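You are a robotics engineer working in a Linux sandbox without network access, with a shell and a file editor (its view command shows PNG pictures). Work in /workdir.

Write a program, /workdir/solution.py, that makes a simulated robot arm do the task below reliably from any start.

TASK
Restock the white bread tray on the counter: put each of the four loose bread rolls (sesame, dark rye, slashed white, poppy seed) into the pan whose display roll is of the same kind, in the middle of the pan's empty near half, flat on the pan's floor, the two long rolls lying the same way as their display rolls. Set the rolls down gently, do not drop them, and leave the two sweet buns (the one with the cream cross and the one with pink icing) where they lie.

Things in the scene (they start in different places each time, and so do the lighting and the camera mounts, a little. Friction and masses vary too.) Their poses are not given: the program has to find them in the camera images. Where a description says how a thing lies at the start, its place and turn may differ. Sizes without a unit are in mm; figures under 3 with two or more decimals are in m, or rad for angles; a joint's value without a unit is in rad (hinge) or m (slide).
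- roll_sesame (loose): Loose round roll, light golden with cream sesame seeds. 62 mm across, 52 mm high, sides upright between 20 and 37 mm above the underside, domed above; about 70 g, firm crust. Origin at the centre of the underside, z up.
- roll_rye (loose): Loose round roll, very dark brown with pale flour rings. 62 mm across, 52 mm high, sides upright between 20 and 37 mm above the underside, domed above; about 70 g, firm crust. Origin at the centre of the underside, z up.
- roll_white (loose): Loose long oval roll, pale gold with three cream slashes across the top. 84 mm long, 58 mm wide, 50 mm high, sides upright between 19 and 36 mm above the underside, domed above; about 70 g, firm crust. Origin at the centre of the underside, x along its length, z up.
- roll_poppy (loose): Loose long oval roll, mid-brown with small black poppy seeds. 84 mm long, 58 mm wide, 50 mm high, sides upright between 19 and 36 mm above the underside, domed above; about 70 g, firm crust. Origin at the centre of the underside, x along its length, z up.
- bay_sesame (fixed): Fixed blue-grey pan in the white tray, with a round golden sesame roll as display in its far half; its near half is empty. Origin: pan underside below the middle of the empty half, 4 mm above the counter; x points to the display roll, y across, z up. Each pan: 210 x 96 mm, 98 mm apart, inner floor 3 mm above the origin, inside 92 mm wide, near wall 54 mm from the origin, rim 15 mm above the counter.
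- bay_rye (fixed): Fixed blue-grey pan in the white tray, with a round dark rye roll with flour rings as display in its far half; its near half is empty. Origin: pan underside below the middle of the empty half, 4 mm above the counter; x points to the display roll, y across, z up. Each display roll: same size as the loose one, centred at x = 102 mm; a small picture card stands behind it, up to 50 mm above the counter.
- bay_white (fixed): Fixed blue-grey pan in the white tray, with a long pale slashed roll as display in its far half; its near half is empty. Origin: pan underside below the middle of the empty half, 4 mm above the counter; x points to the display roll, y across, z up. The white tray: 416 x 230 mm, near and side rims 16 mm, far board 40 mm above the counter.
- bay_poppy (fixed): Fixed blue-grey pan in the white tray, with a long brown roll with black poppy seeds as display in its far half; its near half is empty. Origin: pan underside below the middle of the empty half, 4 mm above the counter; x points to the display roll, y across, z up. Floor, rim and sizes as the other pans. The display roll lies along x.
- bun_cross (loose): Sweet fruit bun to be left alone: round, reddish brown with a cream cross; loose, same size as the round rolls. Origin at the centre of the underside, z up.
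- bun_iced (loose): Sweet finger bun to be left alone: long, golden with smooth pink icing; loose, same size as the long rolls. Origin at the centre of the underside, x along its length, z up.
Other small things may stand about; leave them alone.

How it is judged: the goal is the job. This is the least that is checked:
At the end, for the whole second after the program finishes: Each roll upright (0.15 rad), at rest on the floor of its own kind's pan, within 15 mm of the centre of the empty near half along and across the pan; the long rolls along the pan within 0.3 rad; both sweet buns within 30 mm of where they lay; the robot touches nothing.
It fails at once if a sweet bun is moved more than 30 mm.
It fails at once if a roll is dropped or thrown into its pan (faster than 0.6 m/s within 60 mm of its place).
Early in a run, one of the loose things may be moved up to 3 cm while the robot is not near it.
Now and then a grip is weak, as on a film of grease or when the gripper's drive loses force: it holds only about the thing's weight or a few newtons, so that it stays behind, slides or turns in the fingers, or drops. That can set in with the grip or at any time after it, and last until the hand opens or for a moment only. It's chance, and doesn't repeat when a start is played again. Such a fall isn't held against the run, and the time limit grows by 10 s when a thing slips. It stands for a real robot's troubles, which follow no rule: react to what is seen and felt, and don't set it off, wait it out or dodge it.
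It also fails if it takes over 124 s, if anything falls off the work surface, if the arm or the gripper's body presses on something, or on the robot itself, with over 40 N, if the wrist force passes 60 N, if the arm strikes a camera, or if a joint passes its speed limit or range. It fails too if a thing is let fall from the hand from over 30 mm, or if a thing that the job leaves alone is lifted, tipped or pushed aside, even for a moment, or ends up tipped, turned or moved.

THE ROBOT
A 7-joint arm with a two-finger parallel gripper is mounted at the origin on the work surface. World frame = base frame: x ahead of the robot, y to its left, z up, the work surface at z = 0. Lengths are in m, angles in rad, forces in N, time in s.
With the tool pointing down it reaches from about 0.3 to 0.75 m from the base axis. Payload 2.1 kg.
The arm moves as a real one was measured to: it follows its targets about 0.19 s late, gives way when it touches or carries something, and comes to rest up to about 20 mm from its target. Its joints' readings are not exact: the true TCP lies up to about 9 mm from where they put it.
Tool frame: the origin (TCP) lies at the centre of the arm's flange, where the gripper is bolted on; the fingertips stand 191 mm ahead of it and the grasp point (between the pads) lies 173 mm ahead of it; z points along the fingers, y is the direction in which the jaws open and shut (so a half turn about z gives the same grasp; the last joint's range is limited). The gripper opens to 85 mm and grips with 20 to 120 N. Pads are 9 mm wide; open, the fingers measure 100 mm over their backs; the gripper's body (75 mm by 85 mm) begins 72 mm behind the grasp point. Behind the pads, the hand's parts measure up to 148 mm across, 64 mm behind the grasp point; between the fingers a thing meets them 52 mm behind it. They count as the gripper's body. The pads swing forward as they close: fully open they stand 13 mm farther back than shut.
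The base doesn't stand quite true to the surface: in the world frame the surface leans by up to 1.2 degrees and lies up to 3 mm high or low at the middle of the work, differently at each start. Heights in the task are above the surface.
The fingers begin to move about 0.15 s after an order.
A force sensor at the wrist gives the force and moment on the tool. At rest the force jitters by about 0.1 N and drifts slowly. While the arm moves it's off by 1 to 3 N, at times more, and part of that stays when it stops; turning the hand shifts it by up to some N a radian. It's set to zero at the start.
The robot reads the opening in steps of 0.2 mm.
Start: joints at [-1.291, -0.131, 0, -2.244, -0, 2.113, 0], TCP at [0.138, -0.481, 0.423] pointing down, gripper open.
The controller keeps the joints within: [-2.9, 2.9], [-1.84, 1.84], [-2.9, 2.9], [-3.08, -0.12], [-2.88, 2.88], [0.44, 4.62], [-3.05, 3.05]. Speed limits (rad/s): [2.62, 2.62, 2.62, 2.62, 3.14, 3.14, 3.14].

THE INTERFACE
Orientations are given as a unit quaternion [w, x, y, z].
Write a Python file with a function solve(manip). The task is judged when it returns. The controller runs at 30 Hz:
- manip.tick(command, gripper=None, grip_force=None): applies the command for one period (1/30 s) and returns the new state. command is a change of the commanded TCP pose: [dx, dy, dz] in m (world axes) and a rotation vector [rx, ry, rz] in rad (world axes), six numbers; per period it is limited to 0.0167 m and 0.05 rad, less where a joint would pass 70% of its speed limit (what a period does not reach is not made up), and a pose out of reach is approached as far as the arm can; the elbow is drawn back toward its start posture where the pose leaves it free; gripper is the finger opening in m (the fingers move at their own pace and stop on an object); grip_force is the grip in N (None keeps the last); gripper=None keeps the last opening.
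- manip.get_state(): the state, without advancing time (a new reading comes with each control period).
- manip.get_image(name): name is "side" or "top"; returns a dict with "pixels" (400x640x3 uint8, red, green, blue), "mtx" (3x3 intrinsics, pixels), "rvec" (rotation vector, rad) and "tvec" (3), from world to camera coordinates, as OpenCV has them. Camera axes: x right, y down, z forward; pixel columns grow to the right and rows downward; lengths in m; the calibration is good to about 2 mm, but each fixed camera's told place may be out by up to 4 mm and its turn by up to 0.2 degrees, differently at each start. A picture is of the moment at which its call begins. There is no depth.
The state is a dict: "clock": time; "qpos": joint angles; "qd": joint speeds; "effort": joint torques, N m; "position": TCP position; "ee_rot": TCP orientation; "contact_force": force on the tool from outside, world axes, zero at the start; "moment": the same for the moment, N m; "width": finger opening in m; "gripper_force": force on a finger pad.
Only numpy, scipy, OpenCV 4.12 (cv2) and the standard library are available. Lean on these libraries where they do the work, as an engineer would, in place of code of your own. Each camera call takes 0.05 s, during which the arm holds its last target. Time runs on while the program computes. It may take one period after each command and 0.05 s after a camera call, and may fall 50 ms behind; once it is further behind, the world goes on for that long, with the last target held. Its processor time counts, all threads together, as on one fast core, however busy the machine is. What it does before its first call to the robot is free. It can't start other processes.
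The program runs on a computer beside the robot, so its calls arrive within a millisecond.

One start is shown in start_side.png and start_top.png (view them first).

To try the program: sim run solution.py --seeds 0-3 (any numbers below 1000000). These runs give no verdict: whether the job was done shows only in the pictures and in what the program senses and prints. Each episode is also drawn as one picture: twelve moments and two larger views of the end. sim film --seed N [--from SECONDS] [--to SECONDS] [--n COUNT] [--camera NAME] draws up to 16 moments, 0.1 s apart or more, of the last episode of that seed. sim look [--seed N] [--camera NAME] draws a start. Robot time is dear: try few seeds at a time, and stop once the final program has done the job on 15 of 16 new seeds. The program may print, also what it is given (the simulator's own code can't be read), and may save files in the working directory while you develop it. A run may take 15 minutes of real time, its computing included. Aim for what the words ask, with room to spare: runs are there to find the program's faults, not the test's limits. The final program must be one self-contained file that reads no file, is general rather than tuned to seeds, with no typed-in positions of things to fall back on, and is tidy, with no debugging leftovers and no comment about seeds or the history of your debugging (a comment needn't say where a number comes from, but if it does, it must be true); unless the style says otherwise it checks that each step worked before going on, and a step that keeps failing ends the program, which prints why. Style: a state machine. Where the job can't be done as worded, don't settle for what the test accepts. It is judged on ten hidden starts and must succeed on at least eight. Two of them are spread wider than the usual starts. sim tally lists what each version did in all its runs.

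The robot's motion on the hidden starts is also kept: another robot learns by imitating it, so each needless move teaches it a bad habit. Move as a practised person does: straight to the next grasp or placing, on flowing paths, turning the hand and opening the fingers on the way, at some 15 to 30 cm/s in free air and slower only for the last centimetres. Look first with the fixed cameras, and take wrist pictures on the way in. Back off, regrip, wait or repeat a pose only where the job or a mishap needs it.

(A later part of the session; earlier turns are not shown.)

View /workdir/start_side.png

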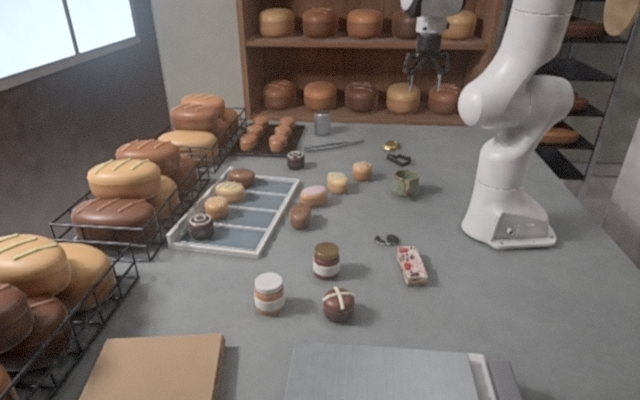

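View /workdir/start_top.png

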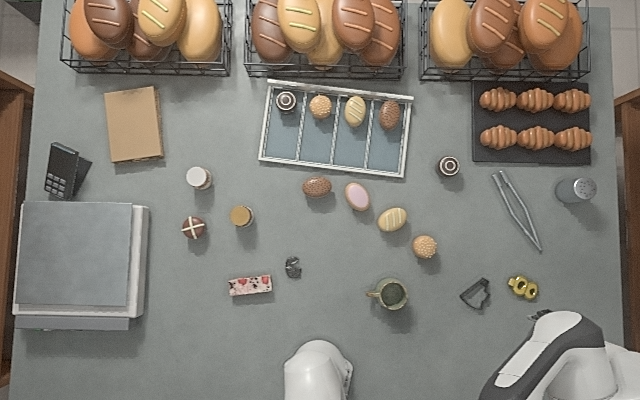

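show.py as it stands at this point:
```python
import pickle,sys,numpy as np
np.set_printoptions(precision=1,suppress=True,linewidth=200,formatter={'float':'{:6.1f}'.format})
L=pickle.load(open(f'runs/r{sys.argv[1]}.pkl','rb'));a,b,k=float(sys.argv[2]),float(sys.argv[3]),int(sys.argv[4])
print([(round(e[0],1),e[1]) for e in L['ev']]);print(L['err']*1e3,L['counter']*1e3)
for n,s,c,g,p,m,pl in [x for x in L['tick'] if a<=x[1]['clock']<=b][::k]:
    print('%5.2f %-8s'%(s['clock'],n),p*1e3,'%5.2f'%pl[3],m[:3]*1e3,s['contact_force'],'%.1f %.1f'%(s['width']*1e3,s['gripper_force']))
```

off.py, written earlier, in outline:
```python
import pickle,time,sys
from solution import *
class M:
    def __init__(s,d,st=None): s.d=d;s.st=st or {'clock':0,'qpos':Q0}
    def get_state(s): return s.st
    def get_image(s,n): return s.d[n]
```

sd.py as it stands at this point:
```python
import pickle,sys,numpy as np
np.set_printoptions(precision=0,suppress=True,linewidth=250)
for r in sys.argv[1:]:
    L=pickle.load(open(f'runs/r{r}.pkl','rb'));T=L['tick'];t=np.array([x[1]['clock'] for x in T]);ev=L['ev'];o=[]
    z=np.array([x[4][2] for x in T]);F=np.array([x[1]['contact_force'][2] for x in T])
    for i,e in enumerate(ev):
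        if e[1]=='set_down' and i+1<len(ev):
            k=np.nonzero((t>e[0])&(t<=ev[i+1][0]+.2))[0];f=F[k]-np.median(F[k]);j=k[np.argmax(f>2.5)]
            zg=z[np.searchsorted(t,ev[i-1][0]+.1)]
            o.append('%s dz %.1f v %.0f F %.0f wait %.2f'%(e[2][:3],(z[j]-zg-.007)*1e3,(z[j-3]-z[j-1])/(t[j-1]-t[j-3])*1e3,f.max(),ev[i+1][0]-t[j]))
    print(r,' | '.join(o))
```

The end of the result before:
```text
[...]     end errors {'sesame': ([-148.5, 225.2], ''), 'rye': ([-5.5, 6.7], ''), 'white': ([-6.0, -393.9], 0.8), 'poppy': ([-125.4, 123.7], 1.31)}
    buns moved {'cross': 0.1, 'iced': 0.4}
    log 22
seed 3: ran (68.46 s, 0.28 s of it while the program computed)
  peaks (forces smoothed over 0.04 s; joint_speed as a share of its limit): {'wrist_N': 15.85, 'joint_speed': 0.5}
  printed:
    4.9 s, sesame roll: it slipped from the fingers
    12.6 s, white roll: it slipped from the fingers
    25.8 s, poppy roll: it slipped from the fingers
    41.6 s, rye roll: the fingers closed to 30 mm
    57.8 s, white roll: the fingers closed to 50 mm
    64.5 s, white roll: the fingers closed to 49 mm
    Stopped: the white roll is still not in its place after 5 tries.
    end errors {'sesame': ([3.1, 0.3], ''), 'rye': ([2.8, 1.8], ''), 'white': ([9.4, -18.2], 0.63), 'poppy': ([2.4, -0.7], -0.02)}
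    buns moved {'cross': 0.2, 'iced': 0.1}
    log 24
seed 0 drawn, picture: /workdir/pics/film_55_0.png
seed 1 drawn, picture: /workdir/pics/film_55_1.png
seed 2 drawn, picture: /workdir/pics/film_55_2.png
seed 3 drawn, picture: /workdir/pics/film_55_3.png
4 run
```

```bash
cd /workdir; python3 show.py 20 22.8 25 1 | tail -n +3; python3 sd.py 19 20; python3 - <<'E'
from off import *
O=[]
for r in (20,23,21,22,24):
    L=pickle.load(open(f'runs/r{r}.pkl','rb'));ev=L['ev'];I=[x for x in L['img'] if x[0]=='top'];o=[]
    for i,e in enumerate(ev):
        if e[1]=='recover':
            tn=ev[i+1][0] if i+1<len(ev) else 999
            n,s,sh=[x for x in I if x[1]['clock']<tn][-1];T=[x for x in L['tick'] if x[1]['clock']>=e[0]-.25][0]
            v=View(M({n:sh},s),n,L['counter']);c=v.project(np.r_[T[4][:2],.03]);Mx=np.array([[3,0,160-3*c[0]],[0,3,160-3*c[1]]])
            a=cv2.warpAffine(sh['pixels'][:,:,::-1],Mx,(320,320),flags=cv2.INTER_CUBIC)
            for b in find_breads(v):
                px=v.project(bread_mesh(b.size,*b.xy,b.yaw));p=((px@Mx[:,:2].T+Mx[:,2]));cv2.polylines(a,[cv2.convexHull((p*16).astype('i4'))],True,(0,255,0),1,cv2.LINE_AA,4);cv2.putText(a,'%s %.1f'%(b.kind[:3],b.doubt),tuple(int(x) for x in p.min(0)),0,.45,(0,0,255))
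            cv2.putText(a,'%d %s t%.0f z%.0f'%(r,e[2],e[0],T[4][2]*1e3),(3,312),0,.6,(255,0,0),2);O.append(a)
O+=[O[0]*0]*(-len(O)%5)
cv2.imwrite('a.png',np.vstack([np.hstack(O[i:i+5]) for i in range(0,len(O),5)]))
E
```

View /workdir/a.png

```text
22.82 descend  [ 464.0  -55.8   56.8] -0.95 [   1.4    0.5   -1.2] [  -0.5   -0.5   -0.8] 85.0 0.0
22.86 descend  [ 463.6  -55.6   53.0] -0.95 [   1.8    0.4   -0.4] [  -0.3   -0.9    0.4] 85.0 0.0
22.89 descend  [ 463.4  -55.4   49.4] -0.95 [   2.0    0.1    0.2] [  -0.0   -1.5   -0.2] 85.0 0.0
22.93 descend  [ 462.9  -55.2   46.0] -0.95 [   2.5   -0.0    0.6] [   0.1   -1.4   -0.2] 85.0 0.0
22.96 descend  [ 462.7  -55.1   42.9] -0.95 [   2.7   -0.2    0.7] [  -0.3   -1.0   -0.0] 85.0 0.0
22.99 descend  [ 462.4  -55.0   40.1] -0.95 [   3.0   -0.2    0.5] [  -0.3   -0.2    0.4] 85.0 0.0
23.02 descend  [ 462.2  -55.0   37.6] -0.95 [   3.2   -0.3    0.0] [  -0.1    0.0    0.0] 85.0 0.0
23.06 descend  [ 462.2  -55.0   35.6] -0.95 [   3.2   -0.2   -0.6] [  -0.1   -0.5    0.0] 85.0 0.0
23.09 grip     [ 462.3  -55.2   33.7] -0.95 [   3.1   -0.1   -1.1] [  -0.2   -0.2   -0.4] 85.0 0.0
23.18 grip     [ 462.6  -55.3   32.1] -0.95 [   2.8    0.0   -1.3] [   0.1   -0.1   -0.3] 85.0 0.0
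23.21 grip     [ 462.3  -55.3   29.1] -0.95 [   3.1    0.1   -0.8] [   0.2   -0.4    0.0] 85.0 0.0
23.24 grip     [ 462.0  -55.3   28.4] -0.95 [   3.4    0.1   -0.3] [   0.2   -0.5   -0.3] 81.4 0.0
23.27 grip     [ 461.9  -55.3   28.1] -0.95 [   3.5    0.1   -0.1] [   0.1   -0.7   -0.2] 76.6 0.0
23.31 grip     [ 461.8  -55.3   28.0] -0.95 [   3.6    0.1    0.0] [   0.2   -0.5   -0.7] 71.6 0.0
23.34 grip     [ 462.0  -55.3   28.1] -0.95 [   3.4    0.1   -0.1] [  -0.3   -0.4    0.0] 66.6 0.0
23.38 grip     [ 462.4  -55.4   28.3] -0.95 [   3.0    0.2   -0.3] [  -0.3   -0.6   -0.3] 61.6 0.0
23.41 grip     [ 462.9  -55.5   28.6] -0.95 [   2.5    0.2   -0.6] [  -0.8   -1.2    0.9] 56.6 0.7
23.44 grip     [ 463.5  -55.5   29.0] -0.95 [   1.9    0.3   -1.0] [   0.6   -0.9    0.2] 54.8 32.8
23.48 grip     [ 464.4  -55.6   29.7] -0.95 [   1.0    0.4   -1.7] [   0.3   -0.8   -0.8] 54.8 32.7
23.51 carry    [ 465.2  -55.7   30.2] -0.95 [   0.2    0.5   -2.2] [  -0.4   -0.3   -0.3] 54.8 32.7
23.54 carry    [ 465.3  -55.7   30.2] -0.95 [   0.1    0.5   -2.2] [  -0.2   -0.5   -0.7] 54.8 32.7
23.57 carry    [ 465.3  -55.7   30.2] -0.95 [   0.1    0.5   -2.2] [  -0.3   -0.7   -0.8] 54.8 32.7
23.61 carry    [ 465.2  -55.7   30.0] -0.95 [   0.2    0.4   -2.0] [  -0.5   -0.6    1.4] 54.8 32.5
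23.64 carry    [ 465.1  -55.7   29.8] -0.95 [   0.3    0.5   -1.8] [  -0.3   -0.5    0.2] 54.8 32.1
23.68 carry    [ 465.1  -55.7   29.8] -0.95 [   0.3    0.4   -1.8] [   0.1   -0.7   -0.3] 55.0 27.7
23.71 carry    [ 465.1  -55.7   29.8] -0.95 [   0.3    0.4   -1.8] [  -0.1   -0.4   -0.0] 55.7 10.3
23.74 carry    [ 465.0  -55.7   29.8] -0.95 [   0.4    0.4   -1.7] [   0.0   -0.5   -0.5] 55.9 7.1
23.77 carry    [ 465.1  -55.7   29.8] -0.95 [   0.3    0.4   -1.6] [  -0.1   -0.3   -0.6] 55.9 7.1
23.81 carry    [ 465.1  -55.7   29.9] -0.95 [   0.3    0.5   -1.2] [  -0.0   -0.5   -1.0] 55.9 7.0
23.84 carry    [ 465.3  -55.7   30.3] -0.95 [   0.1    0.5   -0.6] [   0.2   -0.6   -1.3] 55.9 7.0
23.88 carry    [ 465.5  -55.7   30.9] -0.95 [  -0.1    0.5    0.1] [   0.3   -0.7   -1.5] 55.9 6.9
23.91 carry    [ 465.6  -55.7   32.0] -0.95 [  -0.2    0.4    1.0] [   0.6   -0.2   -1.2] 55.9 6.9
23.94 carry    [ 465.5  -55.6   33.7] -0.95 [  -0.1    0.3    1.9] [   0.4   -0.2   -1.1] 55.9 6.8
23.98 carry    [ 465.4  -55.5   36.0] -0.95 [   0.0    0.3    2.8] [  -0.1   -0.6   -1.6] 55.9 6.7
24.01 carry    [ 465.2  -55.4   39.1] -0.95 [   0.2    0.2    3.5] [   0.4   -0.6   -2.3] 55.9 6.5
24.04 carry    [ 465.1  -55.3   43.1] -0.95 [   0.3    0.1    3.9] [   0.1    0.1   -1.9] 55.9 6.3
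24.07 carry    [ 465.1  -55.1   47.7] -0.95 [   0.3   -0.1    4.2] [  -1.3    0.1   -1.6] 55.9 5.8
24.11 carry    [ 465.2  -55.0   53.2] -0.95 [   0.2   -0.3    4.2] [  -1.8   -0.8   -1.3] 55.9 4.7
24.14 carry    [ 465.6  -54.9   59.2] -0.95 [  -0.2   -0.4    3.9] [  -0.7   -0.9   -2.6] 53.8 0.1
24.23 carry    [ 466.1  -54.7   65.7] -0.95 [  -0.7   -0.5    3.5] [  -0.2   -1.3   -1.7] 34.3 0.0
24.26 carry    [ 467.9  -54.5   83.0] -0.94 [  -2.5   -0.8    1.4] [   0.4    0.0    0.2] 30.4 0.0
24.29 carry    [ 468.8  -54.4   89.9] -0.94 [  -3.4   -0.8    0.5] [   1.4   -0.4   -0.4] 30.0 0.0
24.32 recover  [ 469.5  -54.3   96.2] -0.94 [  -4.1   -0.9   -0.3] [   1.5   -2.0    0.7] 30.0 0.0
24.36 recover  [ 470.1  -54.3  101.9] -0.93 [  -4.7   -1.0   -0.8] [   0.9   -1.0    0.3] 30.0 0.0
24.39 recover  [ 470.4  -54.2  106.9] -0.92 [  -5.0   -1.0   -1.2] [   0.4   -1.1    1.1] 30.0 0.0
24.43 recover  [ 470.4  -54.0  111.1] -0.91 [  -5.0   -1.2   -1.3] [  -0.0   -1.5    1.8] 30.0 0.0
24.46 recover  [ 470.2  -53.9  114.4] -0.91 [  -4.7   -1.3   -1.2] [   0.1   -1.2    1.2] 31.4 0.0
24.49 recover  [ 470.1  -53.6  117.0] -0.90 [  -4.3   -1.3   -1.0] [  -0.3   -1.0    1.3] 35.9 0.0
24.52 recover  [ 470.2  -53.2  118.8] -0.90 [  -3.8   -1.3   -0.5] [  -0.4   -0.8    1.1] 40.9 0.0
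24.56 recover  [ 470.6  -52.8  119.8] -0.89 [  -3.4   -1.1   -0.1] [   0.0   -0.7    0.1] 45.9 0.0
24.59 recover  [ 471.1  -52.3  120.4] -0.89 [  -2.9   -0.8    0.2] [  -0.4   -0.9    0.2] 50.9 0.0
24.62 recover  [ 471.8  -51.7  120.9] -0.89 [  -2.3   -0.5    0.3] [  -0.1   -0.5    0.1] 55.9 0.0
24.66 recover  [ 472.5  -51.1  121.3] -0.89 [  -1.9   -0.2    0.2] [   0.4   -0.9    0.7] 60.9 0.0
24.69 recover  [ 473.3  -50.5  121.7] -0.89 [  -1.7   -0.1    0.1] [   0.8   -0.9    0.4] 66.0 0.0
24.73 recover  [ 473.9  -49.9  122.0] -0.89 [  -1.4    0.1   -0.1] [   0.0   -0.8    0.6] 71.0 0.0
24.76 recover  [ 474.1  -49.4  122.0] -0.89 [  -0.9    0.1   -0.2] [  -0.2   -0.9   -0.4] 74.4 0.0
24.79 recover  [ 474.1  -49.0  122.0] -0.89 [  -0.5   -0.1   -0.2] [  -0.1   -0.9    0.5] 74.9 0.0
24.82 recover  [ 474.1  -48.8  122.0] -0.89 [  -0.5   -0.3   -0.2] [   0.5   -0.7   -0.0] 75.0 0.0
24.86 recover  [ 474.1  -48.7  121.9] -0.89 [  -0.4   -0.4   -0.1] [   0.3   -0.9   -0.1] 75.0 0.0
24.89 recover  [ 473.9  -48.6  121.8] -0.89 [  -0.2   -0.5   -0.0] [  -0.1   -0.8   -0.2] 75.0 0.0
24.93 recover  [ 473.4  -48.6  121.6] -0.89 [   0.2   -0.4    0.2] [   0.0   -0.9   -0.7] 75.0 0.0
24.96 recover  [ 472.6  -48.7  121.3] -0.89 [   0.7   -0.3    0.5] [   0.3   -0.7   -0.2] 75.0 0.0
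24.99 recover  [ 471.5  -48.7  121.0] -0.89 [   1.3   -0.3    0.8] [   0.4   -1.0    0.1] 75.0 0.0
19 rye dz 4.0 v 62 F 8 wait 0.17 | pop dz 3.2 v 15 F 5 wait 0.03 | ses dz -1.1 v 17 F 6 wait 0.03 | whi dz 0.3 v 18 F 7 wait 0.10
20 ses dz 2.2 v -5 F 8 wait 0.03 | pop dz -0.6 v 15 F 7 wait 0.03 | rye dz -3.1 v 21 F 7 wait 0.13 | whi dz 2.4 v 17 F 6 wait 0.03
```

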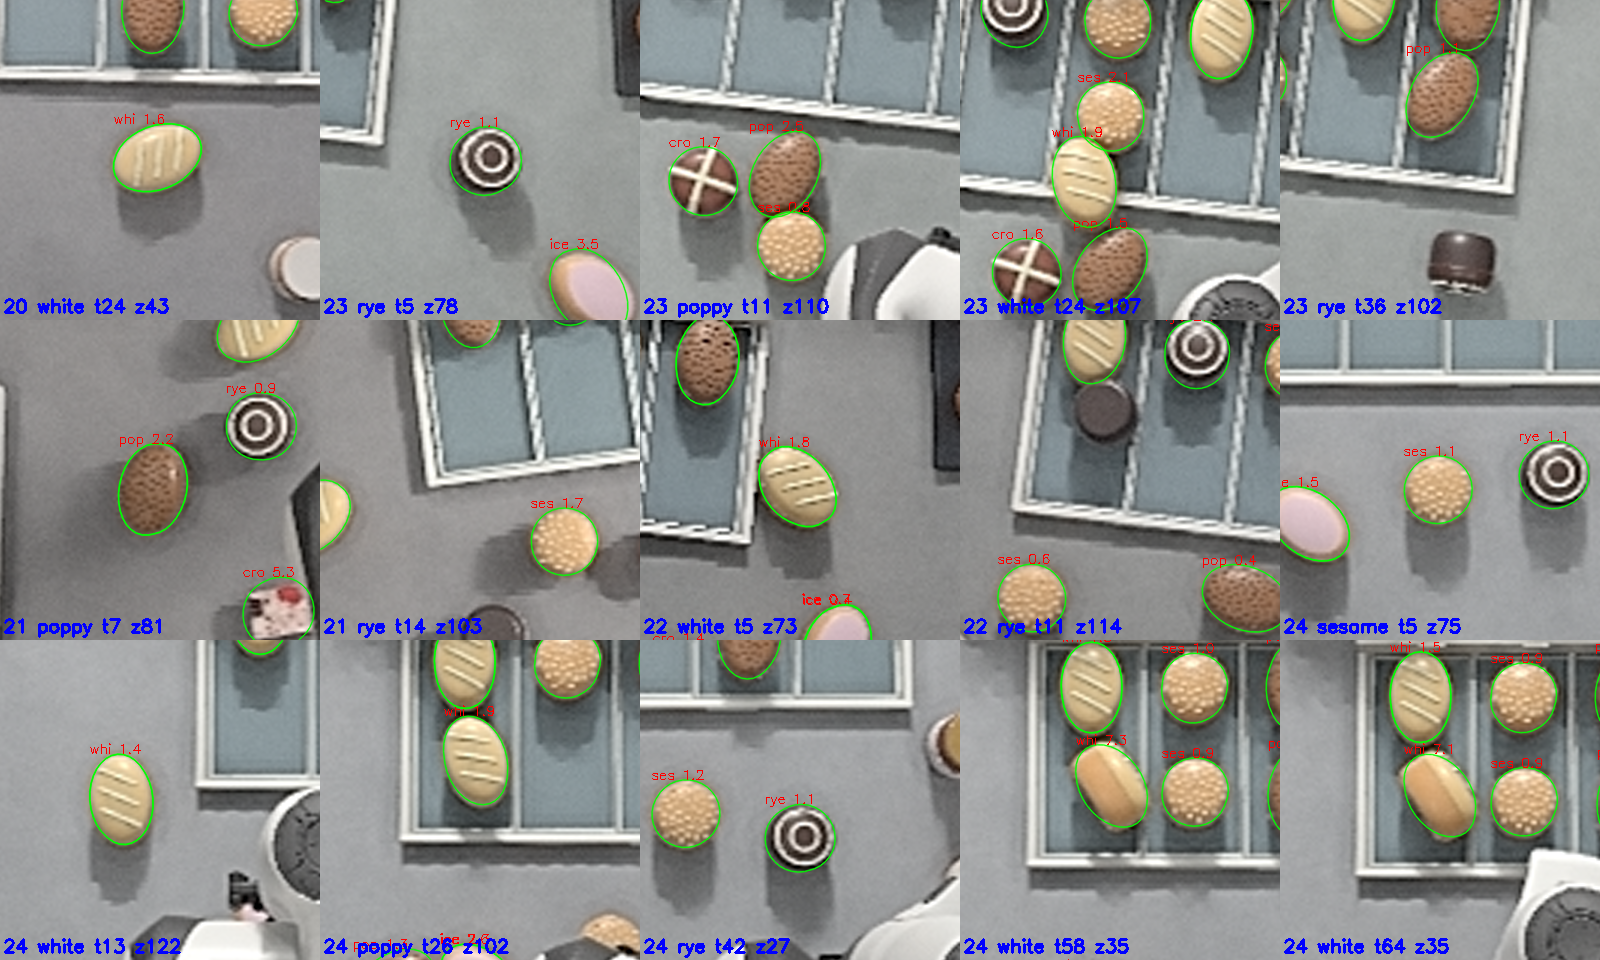

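```bash
cd /workdir; python3 - <<'E'
import pickle,numpy as np
np.set_printoptions(precision=0,suppress=True,linewidth=200)
L=pickle.load(open('runs/r24.pkl','rb'))
for e in L['ev'][1:]:
    if e[1] in('descend','choose','inspect'):print('%.1f'%e[0],e[1],e[2],{k[:3]:((b[0]*1e3).round().tolist(),round(b[2],1)) for k,b in e[3].items() if k in('rye','white')})
print(L['tray'])
for r in range(21):
    L=pickle.load(open(f'runs/r{r}.pkl','rb'));T=[x for x in L['tick'] if x[0] in('carry','set_down')]
    g=[(round(x[1]['clock'],1),x[0],round(x[1]['gripper_force'])) for x in T if x[1]['gripper_force']<24]
    if g:print(r,g[0],len(g))
E
sim film --seed 3 --from 44 --to 56 --n 12
```

View /workdir/pics/film_55_3.png

```text
0.2 choose None {'rye': ([452.0, -196.0], 0.1), 'whi': ([382.0, 295.0], 0.1)}
2.5 descend sesame {'rye': ([452.0, -196.0], 1.9), 'whi': ([383.0, 295.0], 2.3)}
8.4 choose sesame {'rye': ([452.0, -196.0], 8.3), 'whi': ([382.0, 295.0], 6.9)}
9.2 descend white {'rye': ([452.0, -196.0], 8.9), 'whi': ([382.0, 295.0], 6.9)}
14.5 choose white {'rye': ([452.0, -196.0], 14.4), 'whi': ([520.0, 181.0], 14.4)}
15.6 descend white {'rye': ([452.0, -196.0], 15.0), 'whi': ([520.0, 181.0], 15.0)}
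19.9 choose white {'rye': ([452.0, -196.0], 19.7), 'whi': ([601.0, 51.0], -inf)}
22.1 descend poppy {'rye': ([452.0, -196.0], 21.7), 'whi': ([603.0, 51.0], 21.7)}
27.7 choose poppy {'rye': ([452.0, -196.0], 25.1), 'whi': ([611.0, 41.0], 27.6)}
29.1 descend poppy {'rye': ([452.0, -196.0], 28.9), 'whi': ([611.0, 41.0], 28.9)}
34.4 choose poppy {'rye': ([452.0, -196.0], 32.2), 'whi': ([611.0, 41.0], 34.2)}
35.9 descend white {'rye': ([452.0, -196.0], 32.2), 'whi': ([611.0, 41.0], 34.8)}
39.1 choose white {'rye': ([452.0, -196.0], 38.7), 'whi': ([601.0, 51.0], -inf)}
40.5 descend rye {'rye': ([452.0, -196.0], 40.0), 'whi': ([601.0, 51.0], -inf)}
43.8 choose rye {'rye': ([415.0, -195.0], 43.7), 'whi': ([599.0, 23.0], 43.7)}
44.7 descend rye {'rye': ([415.0, -195.0], 43.7), 'whi': ([599.0, 23.0], 44.4)}
49.0 choose rye {'rye': ([607.0, -243.0], -inf), 'whi': ([599.0, 23.0], 48.8)}
50.6 descend sesame {'rye': ([607.0, -243.0], -inf), 'whi': ([599.0, 23.0], 50.1)}
55.2 choose sesame {'rye': ([609.0, -241.0], 55.0), 'whi': ([599.0, 23.0], 52.7)}
56.5 descend white {'rye': ([609.0, -241.0], 56.3), 'whi': ([599.0, 23.0], 52.7)}
61.5 choose white {'rye': ([609.0, -241.0], 61.4), 'whi': ([610.0, 32.0], 61.4)}
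63.2 descend white {'rye': ([609.0, -241.0], 62.7), 'whi': ([611.0, 32.0], 62.0)}
66.9 choose white {'rye': ([609.0, -241.0], 66.8), 'whi': ([610.0, 33.0], 66.8)}
(array([ 1., -0.]), np.float64(0.019912485758870883), {'sesame': array([ 1., -0.]), 'rye': array([ 1., -0.]), 'white': array([1., 0.]), 'poppy': array([ 1., -0.])})
4 (10.9, 'carry', 14) 4
5 (23.2, 'carry', 23) 74
6 (17.1, 'carry', 23) 58
7 (36.0, 'carry', 24) 79
9 (17.5, 'carry', 15) 4
11 (21.9, 'carry', 22) 1
15 (10.0, 'carry', 15) 1
20 (23.7, 'carry', 10) 17
picture: /workdir/pics/part_3_3.png
```

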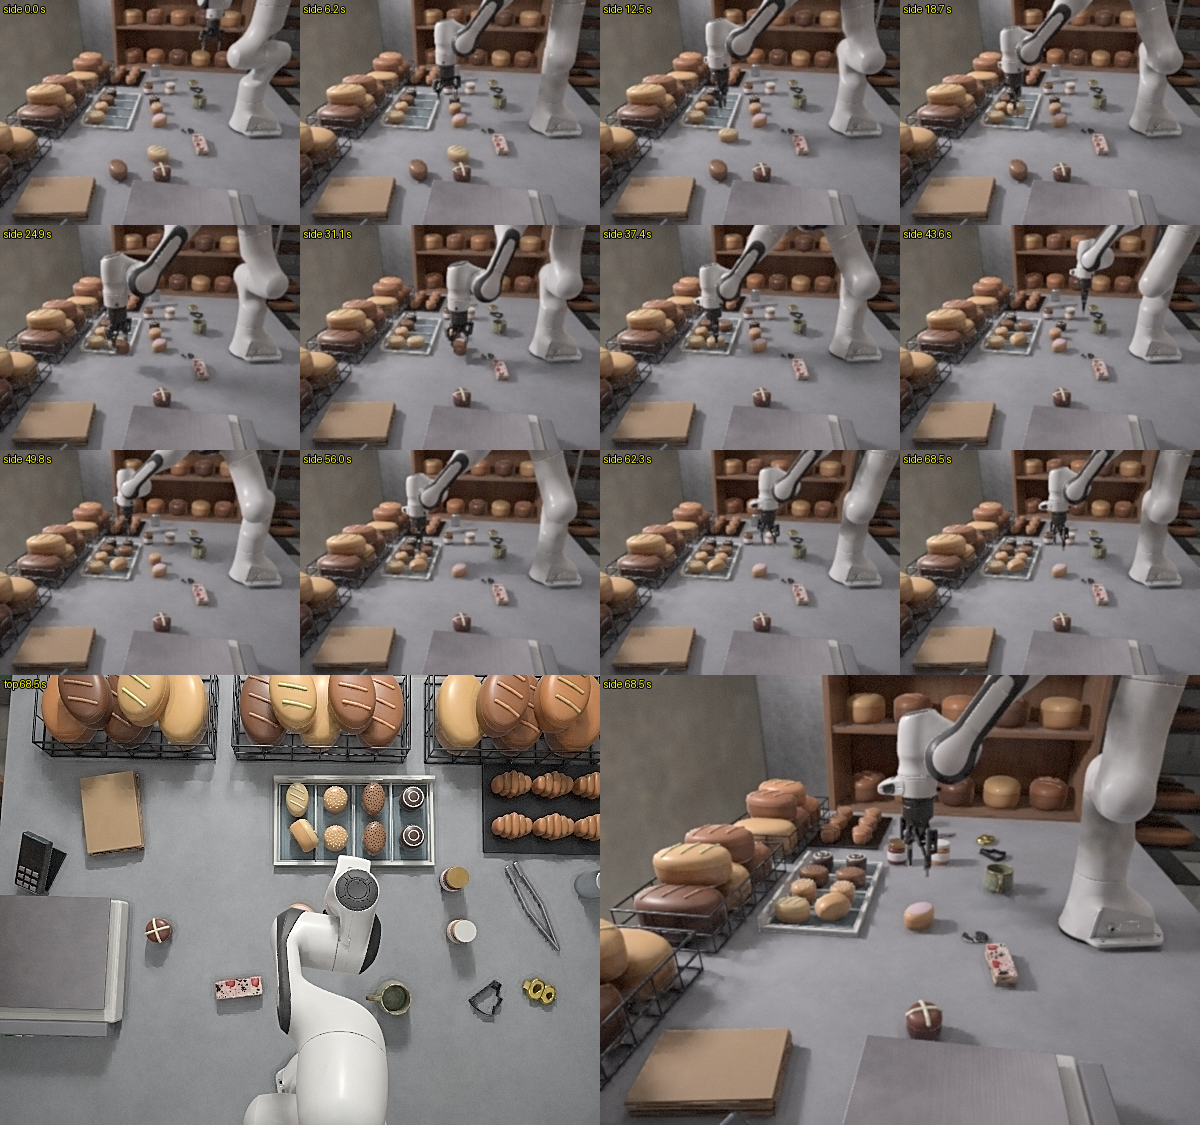

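```bash
cd /workdir; cat > wk.py <<'E'
import pickle,sys,numpy as np
for r in sys.argv[1:]:
    L=pickle.load(open(f'runs/r{r}.pkl','rb'));ev=L['ev']
    for i,e in enumerate(ev):
        if e[1]!='carry':continue
        end=[x[0] for x in ev[i:] if x[1] in('release','recover')]+[999];T=[x for x in L['tick'] if e[0]-.1<=x[1]['clock']<=end[0]]
        g=np.array([x[1]['gripper_force'] for x in T]);w=np.array([x[1]['width'] for x in T])*1e3
        if g[3:].min()<25 or np.ptp(w[3:])>.7:
            print(r,e[2],'t0 %.1f'%e[0]);last=None
            for x,a,b in zip(T,g,w):
                if last is None or abs(a-last[0])>2.5 or abs(b-last[1])>.35 or x is T[-1]:print('    +%.2f %s z%.0f w%.1f g%.1f'%(x[1]['clock']-e[0],x[0][:3],x[4][2]*1e3,b,a),end=';');last=(a,b)
            print()
E
python3 wk.py $(seq 0 20); python3 show.py 24 41 41.8 1 | tail -n +3
```

```text
4 white t0 3.6
    +-0.10 gri z27 w64.2 g0.1;    +-0.07 gri z27 w59.0 g0.0;    +-0.03 gri z28 w55.1 g29.8;    +0.37 car z28 w55.1 g26.5;    +2.93 set z33 w55.3 g24.8;
4 sesame t0 10.7
    +-0.10 gri z27 w69.2 g0.0;    +-0.07 gri z27 w64.2 g0.0;    +-0.03 gri z27 w59.6 g27.9;    +0.00 gri z27 w59.2 g33.4;    +0.20 car z28 w59.2 g27.0;    +0.27 car z28 w59.8 g13.5;    +0.37 car z28 w59.9 g10.4;    +0.40 car z29 w58.6 g34.9;    +2.48 set z37 w58.6 g35.3;
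5 poppy t0 22.9
    +-0.10 gri z27 w64.2 g0.0;    +-0.07 gri z27 w59.0 g0.0;    +-0.03 gri z27 w55.1 g29.3;    +0.00 gri z28 w55.0 g32.5;    +0.33 car z28 w55.3 g24.3;    +2.97 set z34 w55.0 g32.2;    +3.13 set z34 w55.0 g32.9;
6 rye t0 16.8
    +-0.10 gri z27 w69.2 g0.0;    +-0.07 gri z27 w64.2 g0.0;    +-0.03 gri z27 w59.8 g27.7;    +0.00 gri z28 w59.5 g33.4;    +0.30 car z29 w59.8 g23.0;    +2.28 set z35 w59.5 g26.9;    +2.32 set z34 w59.2 g32.7;    +2.42 set z34 w59.2 g33.0;
7 poppy t0 35.8
    +-0.10 gri z28 w64.2 g0.0;    +-0.07 gri z28 w59.0 g0.0;    +-0.03 gri z28 w55.1 g28.7;    +0.00 gri z28 w55.0 g32.6;    +0.27 car z29 w55.3 g23.6;    +0.33 car z29 w55.3 g20.5;    +3.00 set z32 w55.1 g30.6;    +3.03 set z31 w55.1 g32.1;
9 rye t0 17.3
    +-0.10 gri z28 w66.6 g0.0;    +-0.07 gri z28 w61.6 g0.0;    +-0.03 gri z28 w59.3 g32.7;    +0.23 car z29 w60.1 g14.6;    +0.27 car z29 w60.2 g11.9;    +0.37 car z30 w59.2 g40.6;    +0.40 car z32 w59.2 g36.4;    +2.08 set z39 w59.2 g37.0;
11 poppy t0 21.8
    +-0.10 gri z28 w66.6 g0.2;    +-0.07 gri z28 w61.6 g0.1;    +-0.03 gri z29 w57.1 g29.4;    +0.13 car z30 w55.6 g22.5;    +0.17 car z30 w54.2 g31.1;    +3.20 set z36 w54.2 g31.8;
15 rye t0 9.8
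    +-0.07 gri z29 w61.6 g0.1;    +-0.03 gri z29 w59.2 g33.2;    +0.17 car z30 w59.0 g14.8;    +0.20 car z30 w57.8 g32.0;    +2.98 set z38 w57.8 g32.7;
20 white t0 23.5
    +-0.10 gri z28 w61.6 g0.0;    +-0.07 gri z29 w56.6 g0.7;    +-0.03 gri z29 w54.8 g32.8;    +0.20 car z30 w55.0 g27.7;    +0.23 car z30 w55.7 g10.3;    +0.27 car z30 w55.9 g7.1;    +0.67 car z59 w53.8 g0.1;    +0.75 car z66 w34.3 g0.0;    +0.78 car z83 w30.4 g0.0;    +0.82 car z90 w30.0 g0.0;
41.01 descend  [ 453.5 -195.9   41.3]  0.02 [  -2.0   -0.6   -1.7] [  -1.6    0.4    0.6] 85.0 0.0
41.04 descend  [ 453.6 -195.8   39.6]  0.02 [  -2.1   -0.7   -2.8] [  -1.9    0.1    0.3] 85.0 0.0
41.08 grip     [ 453.5 -195.7   37.6]  0.02 [  -2.0   -0.8   -3.3] [  -2.3    0.7    0.3] 85.0 0.0
41.16 grip     [ 453.5 -195.7   35.5]  0.02 [  -2.0   -0.8   -3.4] [  -1.3   -0.5   -0.1] 85.0 0.0
41.19 grip     [ 451.9 -195.6   30.0]  0.02 [  -0.4   -0.9   -1.3] [  -1.3    0.3   -0.4] 85.0 0.0
41.23 grip     [ 450.8 -195.3   28.2]  0.02 [   0.7   -1.2   -0.0] [  -0.9   -0.7    0.1] 81.4 0.4
41.26 grip     [ 450.0 -195.1   27.0]  0.02 [   1.5   -1.4    1.0] [  -1.7   -0.2   -0.8] 76.6 0.1
41.29 grip     [ 449.6 -195.0   26.4]  0.02 [   1.9   -1.5    1.6] [  -1.5    0.0   -0.1] 71.6 0.1
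41.33 grip     [ 449.6 -195.0   26.3]  0.02 [   1.9   -1.5    1.7] [  -1.4   -0.1    0.2] 66.6 0.1
41.36 grip     [ 449.8 -195.0   26.5]  0.02 [   1.7   -1.5    1.5] [  -1.1   -0.3    0.0] 61.6 0.1
41.39 grip     [ 449.9 -195.1   26.6]  0.02 [   1.6   -1.4    1.4] [  -1.2   -0.2   -0.1] 56.6 0.1
41.42 grip     [ 449.9 -195.2   26.6]  0.02 [   1.6   -1.3    1.4] [  -1.4   -0.2   -0.3] 51.6 0.1
41.46 grip     [ 450.0 -195.3   26.7]  0.02 [   1.5   -1.2    1.3] [  -1.5   -0.2    0.1] 46.7 0.1
41.49 grip     [ 450.0 -195.4   26.7]  0.02 [   1.5   -1.1    1.3] [  -1.5   -0.2   -0.2] 41.5 0.1
41.52 grip     [ 450.0 -195.6   26.7]  0.02 [   1.5   -0.9    1.3] [  -1.8    0.3   -0.0] 36.5 0.1
41.56 grip     [ 450.0 -195.8   26.7]  0.02 [   1.5   -0.7    1.3] [  -1.4    0.1    0.1] 31.6 0.1
41.59 grip     [ 450.1 -196.0   26.8]  0.02 [   1.4   -0.5    1.2] [  -1.4    0.3    0.0] 30.2 0.0
41.62 grip     [ 450.2 -196.1   26.8]  0.02 [   1.3   -0.4    1.2] [  -1.5    0.1   -0.0] 30.0 0.0
41.66 recover  [ 450.2 -196.2   26.8]  0.02 [   1.3   -0.3    1.2] [  -1.6    0.2   -0.1] 30.0 0.0
41.69 recover  [ 450.3 -196.2   26.8]  0.02 [   1.2   -0.3    1.2] [  -1.9   -0.1   -0.2] 30.0 0.0
41.73 recover  [ 450.5 -196.1   26.8]  0.02 [   1.0   -0.4    1.2] [  -1.7   -0.1   -0.3] 30.0 0.0
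41.76 recover  [ 450.6 -196.1   26.9]  0.02 [   0.9   -0.4    1.1] [  -1.7   -0.1   -0.0] 30.0 0.0
41.79 recover  [ 450.7 -196.1   26.9]  0.02 [   0.8   -0.4    1.1] [  -1.5    0.1   -0.1] 31.4 0.0
```

```bash
cd /workdir; sim film --seed 3 --from 39.6 --to 41.4 --n 12;python3 show.py 24 39.1 41 2 | tail -n +3
```

View /workdir/pics/part_4_3.png

```text
picture: /workdir/pics/part_4_3.png
39.11 approach [ 601.6   48.2   82.7]  0.02 [  -0.9    2.9    3.6] [  -1.3    0.1   -0.3] 68.4 0.0
39.17 approach [ 600.5   49.3   82.0]  0.02 [   0.2    1.8    4.9] [  -1.5   -0.3    0.6] 73.8 0.0
39.24 approach [ 600.0   50.5   82.1]  0.02 [   0.7    0.6    4.8] [  -1.1    0.3    0.5] 75.3 0.0
39.31 approach [ 599.4   51.2   81.6]  0.02 [   1.3   -0.2    5.2] [  -1.4    0.1    0.3] 84.3 0.0
39.38 approach [ 597.6   51.4   80.2]  0.02 [   2.9   -0.5    6.6] [  -1.8    0.8    0.2] 85.0 0.0
39.49 approach [ 594.1   50.0   78.4]  0.02 [   4.1   -3.0    8.6] [  -1.4    1.3   -0.8] 85.0 0.0
39.56 approach [ 591.8   46.3   78.7]  0.02 [   3.2   -4.8    8.3] [  -0.6    2.2   -0.6] 85.0 0.0
39.62 approach [ 588.5   39.6   79.7]  0.02 [   1.5   -6.2    7.3] [  -0.3    2.2   -0.7] 85.0 0.0
39.69 approach [ 583.3   28.5   80.8]  0.02 [   0.2   -6.0    6.2] [  -2.2    1.6    0.3] 85.0 0.0
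39.76 approach [ 576.0   13.8   81.9]  0.02 [  -0.4   -4.3    5.1] [  -1.9    0.5    0.4] 85.0 0.0
39.83 approach [ 567.3   -2.9   82.9]  0.02 [  -0.4   -2.1  -31.9] [  -2.1    0.7   -1.1] 85.0 0.0
39.89 approach [ 558.2  -19.4   83.7]  0.02 [  -0.2   -0.4  -32.7] [  -2.4   -0.1    2.5] 85.0 0.0
39.96 approach [ 550.5  -33.6   80.6]  0.02 [  -1.4   -1.0  -29.6] [  -0.4   -0.2    2.3] 85.0 0.0
40.02 approach [ 542.3  -45.3   69.5]  0.02 [  -2.2   -4.2  -18.5] [  -1.3    0.7    1.4] 85.0 0.0
40.14 approach [ 518.4  -71.2   42.1]  0.02 [   6.0   -4.3    8.9] [  -2.3   -1.6   -3.0] 85.0 0.0
40.21 approach [ 505.3  -90.0   33.5]  0.02 [  10.1   -0.4   17.5] [  -4.0   -0.5   -2.6] 85.0 0.0
40.27 approach [ 497.9 -108.0   32.2]  0.02 [   8.7    2.8   18.8] [  -2.1    0.6   -1.0] 85.0 0.0
40.34 approach [ 495.8 -123.8   36.5]  0.02 [   1.7    3.8   14.5] [  -0.0    0.2    0.5] 85.0 0.0
40.41 approach [ 492.6 -136.7   41.5]  0.02 [  -3.9    1.9    9.5] [  -0.3    0.5    1.4] 85.0 0.0
40.48 approach [ 484.8 -148.8   44.3]  0.02 [  -5.0   -0.7    6.7] [  -0.7    1.0    0.1] 85.0 0.0
40.54 descend  [ 474.0 -161.6   44.8]  0.02 [  -2.4   -1.6    6.3] [  -3.2    0.5    0.0] 85.0 0.0
40.61 descend  [ 463.9 -174.5   44.7]  0.02 [   0.6   -0.5    6.3] [  -5.0   -1.5   -0.9] 85.0 0.0
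40.67 descend  [ 457.3 -185.8   45.4]  0.02 [   1.6    1.6    5.6] [  -3.2   -1.6    0.8] 85.0 0.0
40.74 descend  [ 454.5 -193.6   46.2]  0.02 [   0.5    2.9    4.8] [  -2.5   -0.9    0.3] 85.0 0.0
40.81 descend  [ 453.3 -196.9   46.1]  0.02 [  -0.5    2.5    4.6] [  -1.9   -0.3    0.3] 85.0 0.0
40.88 descend  [ 452.9 -197.2   45.3]  0.02 [  -1.2    1.1    3.4] [  -1.6    0.3    1.0] 85.0 0.0
40.94 descend  [ 453.1 -196.5   43.8]  0.02 [  -1.6   -0.0    1.0] [  -0.9    0.6    0.6] 85.0 0.0
```

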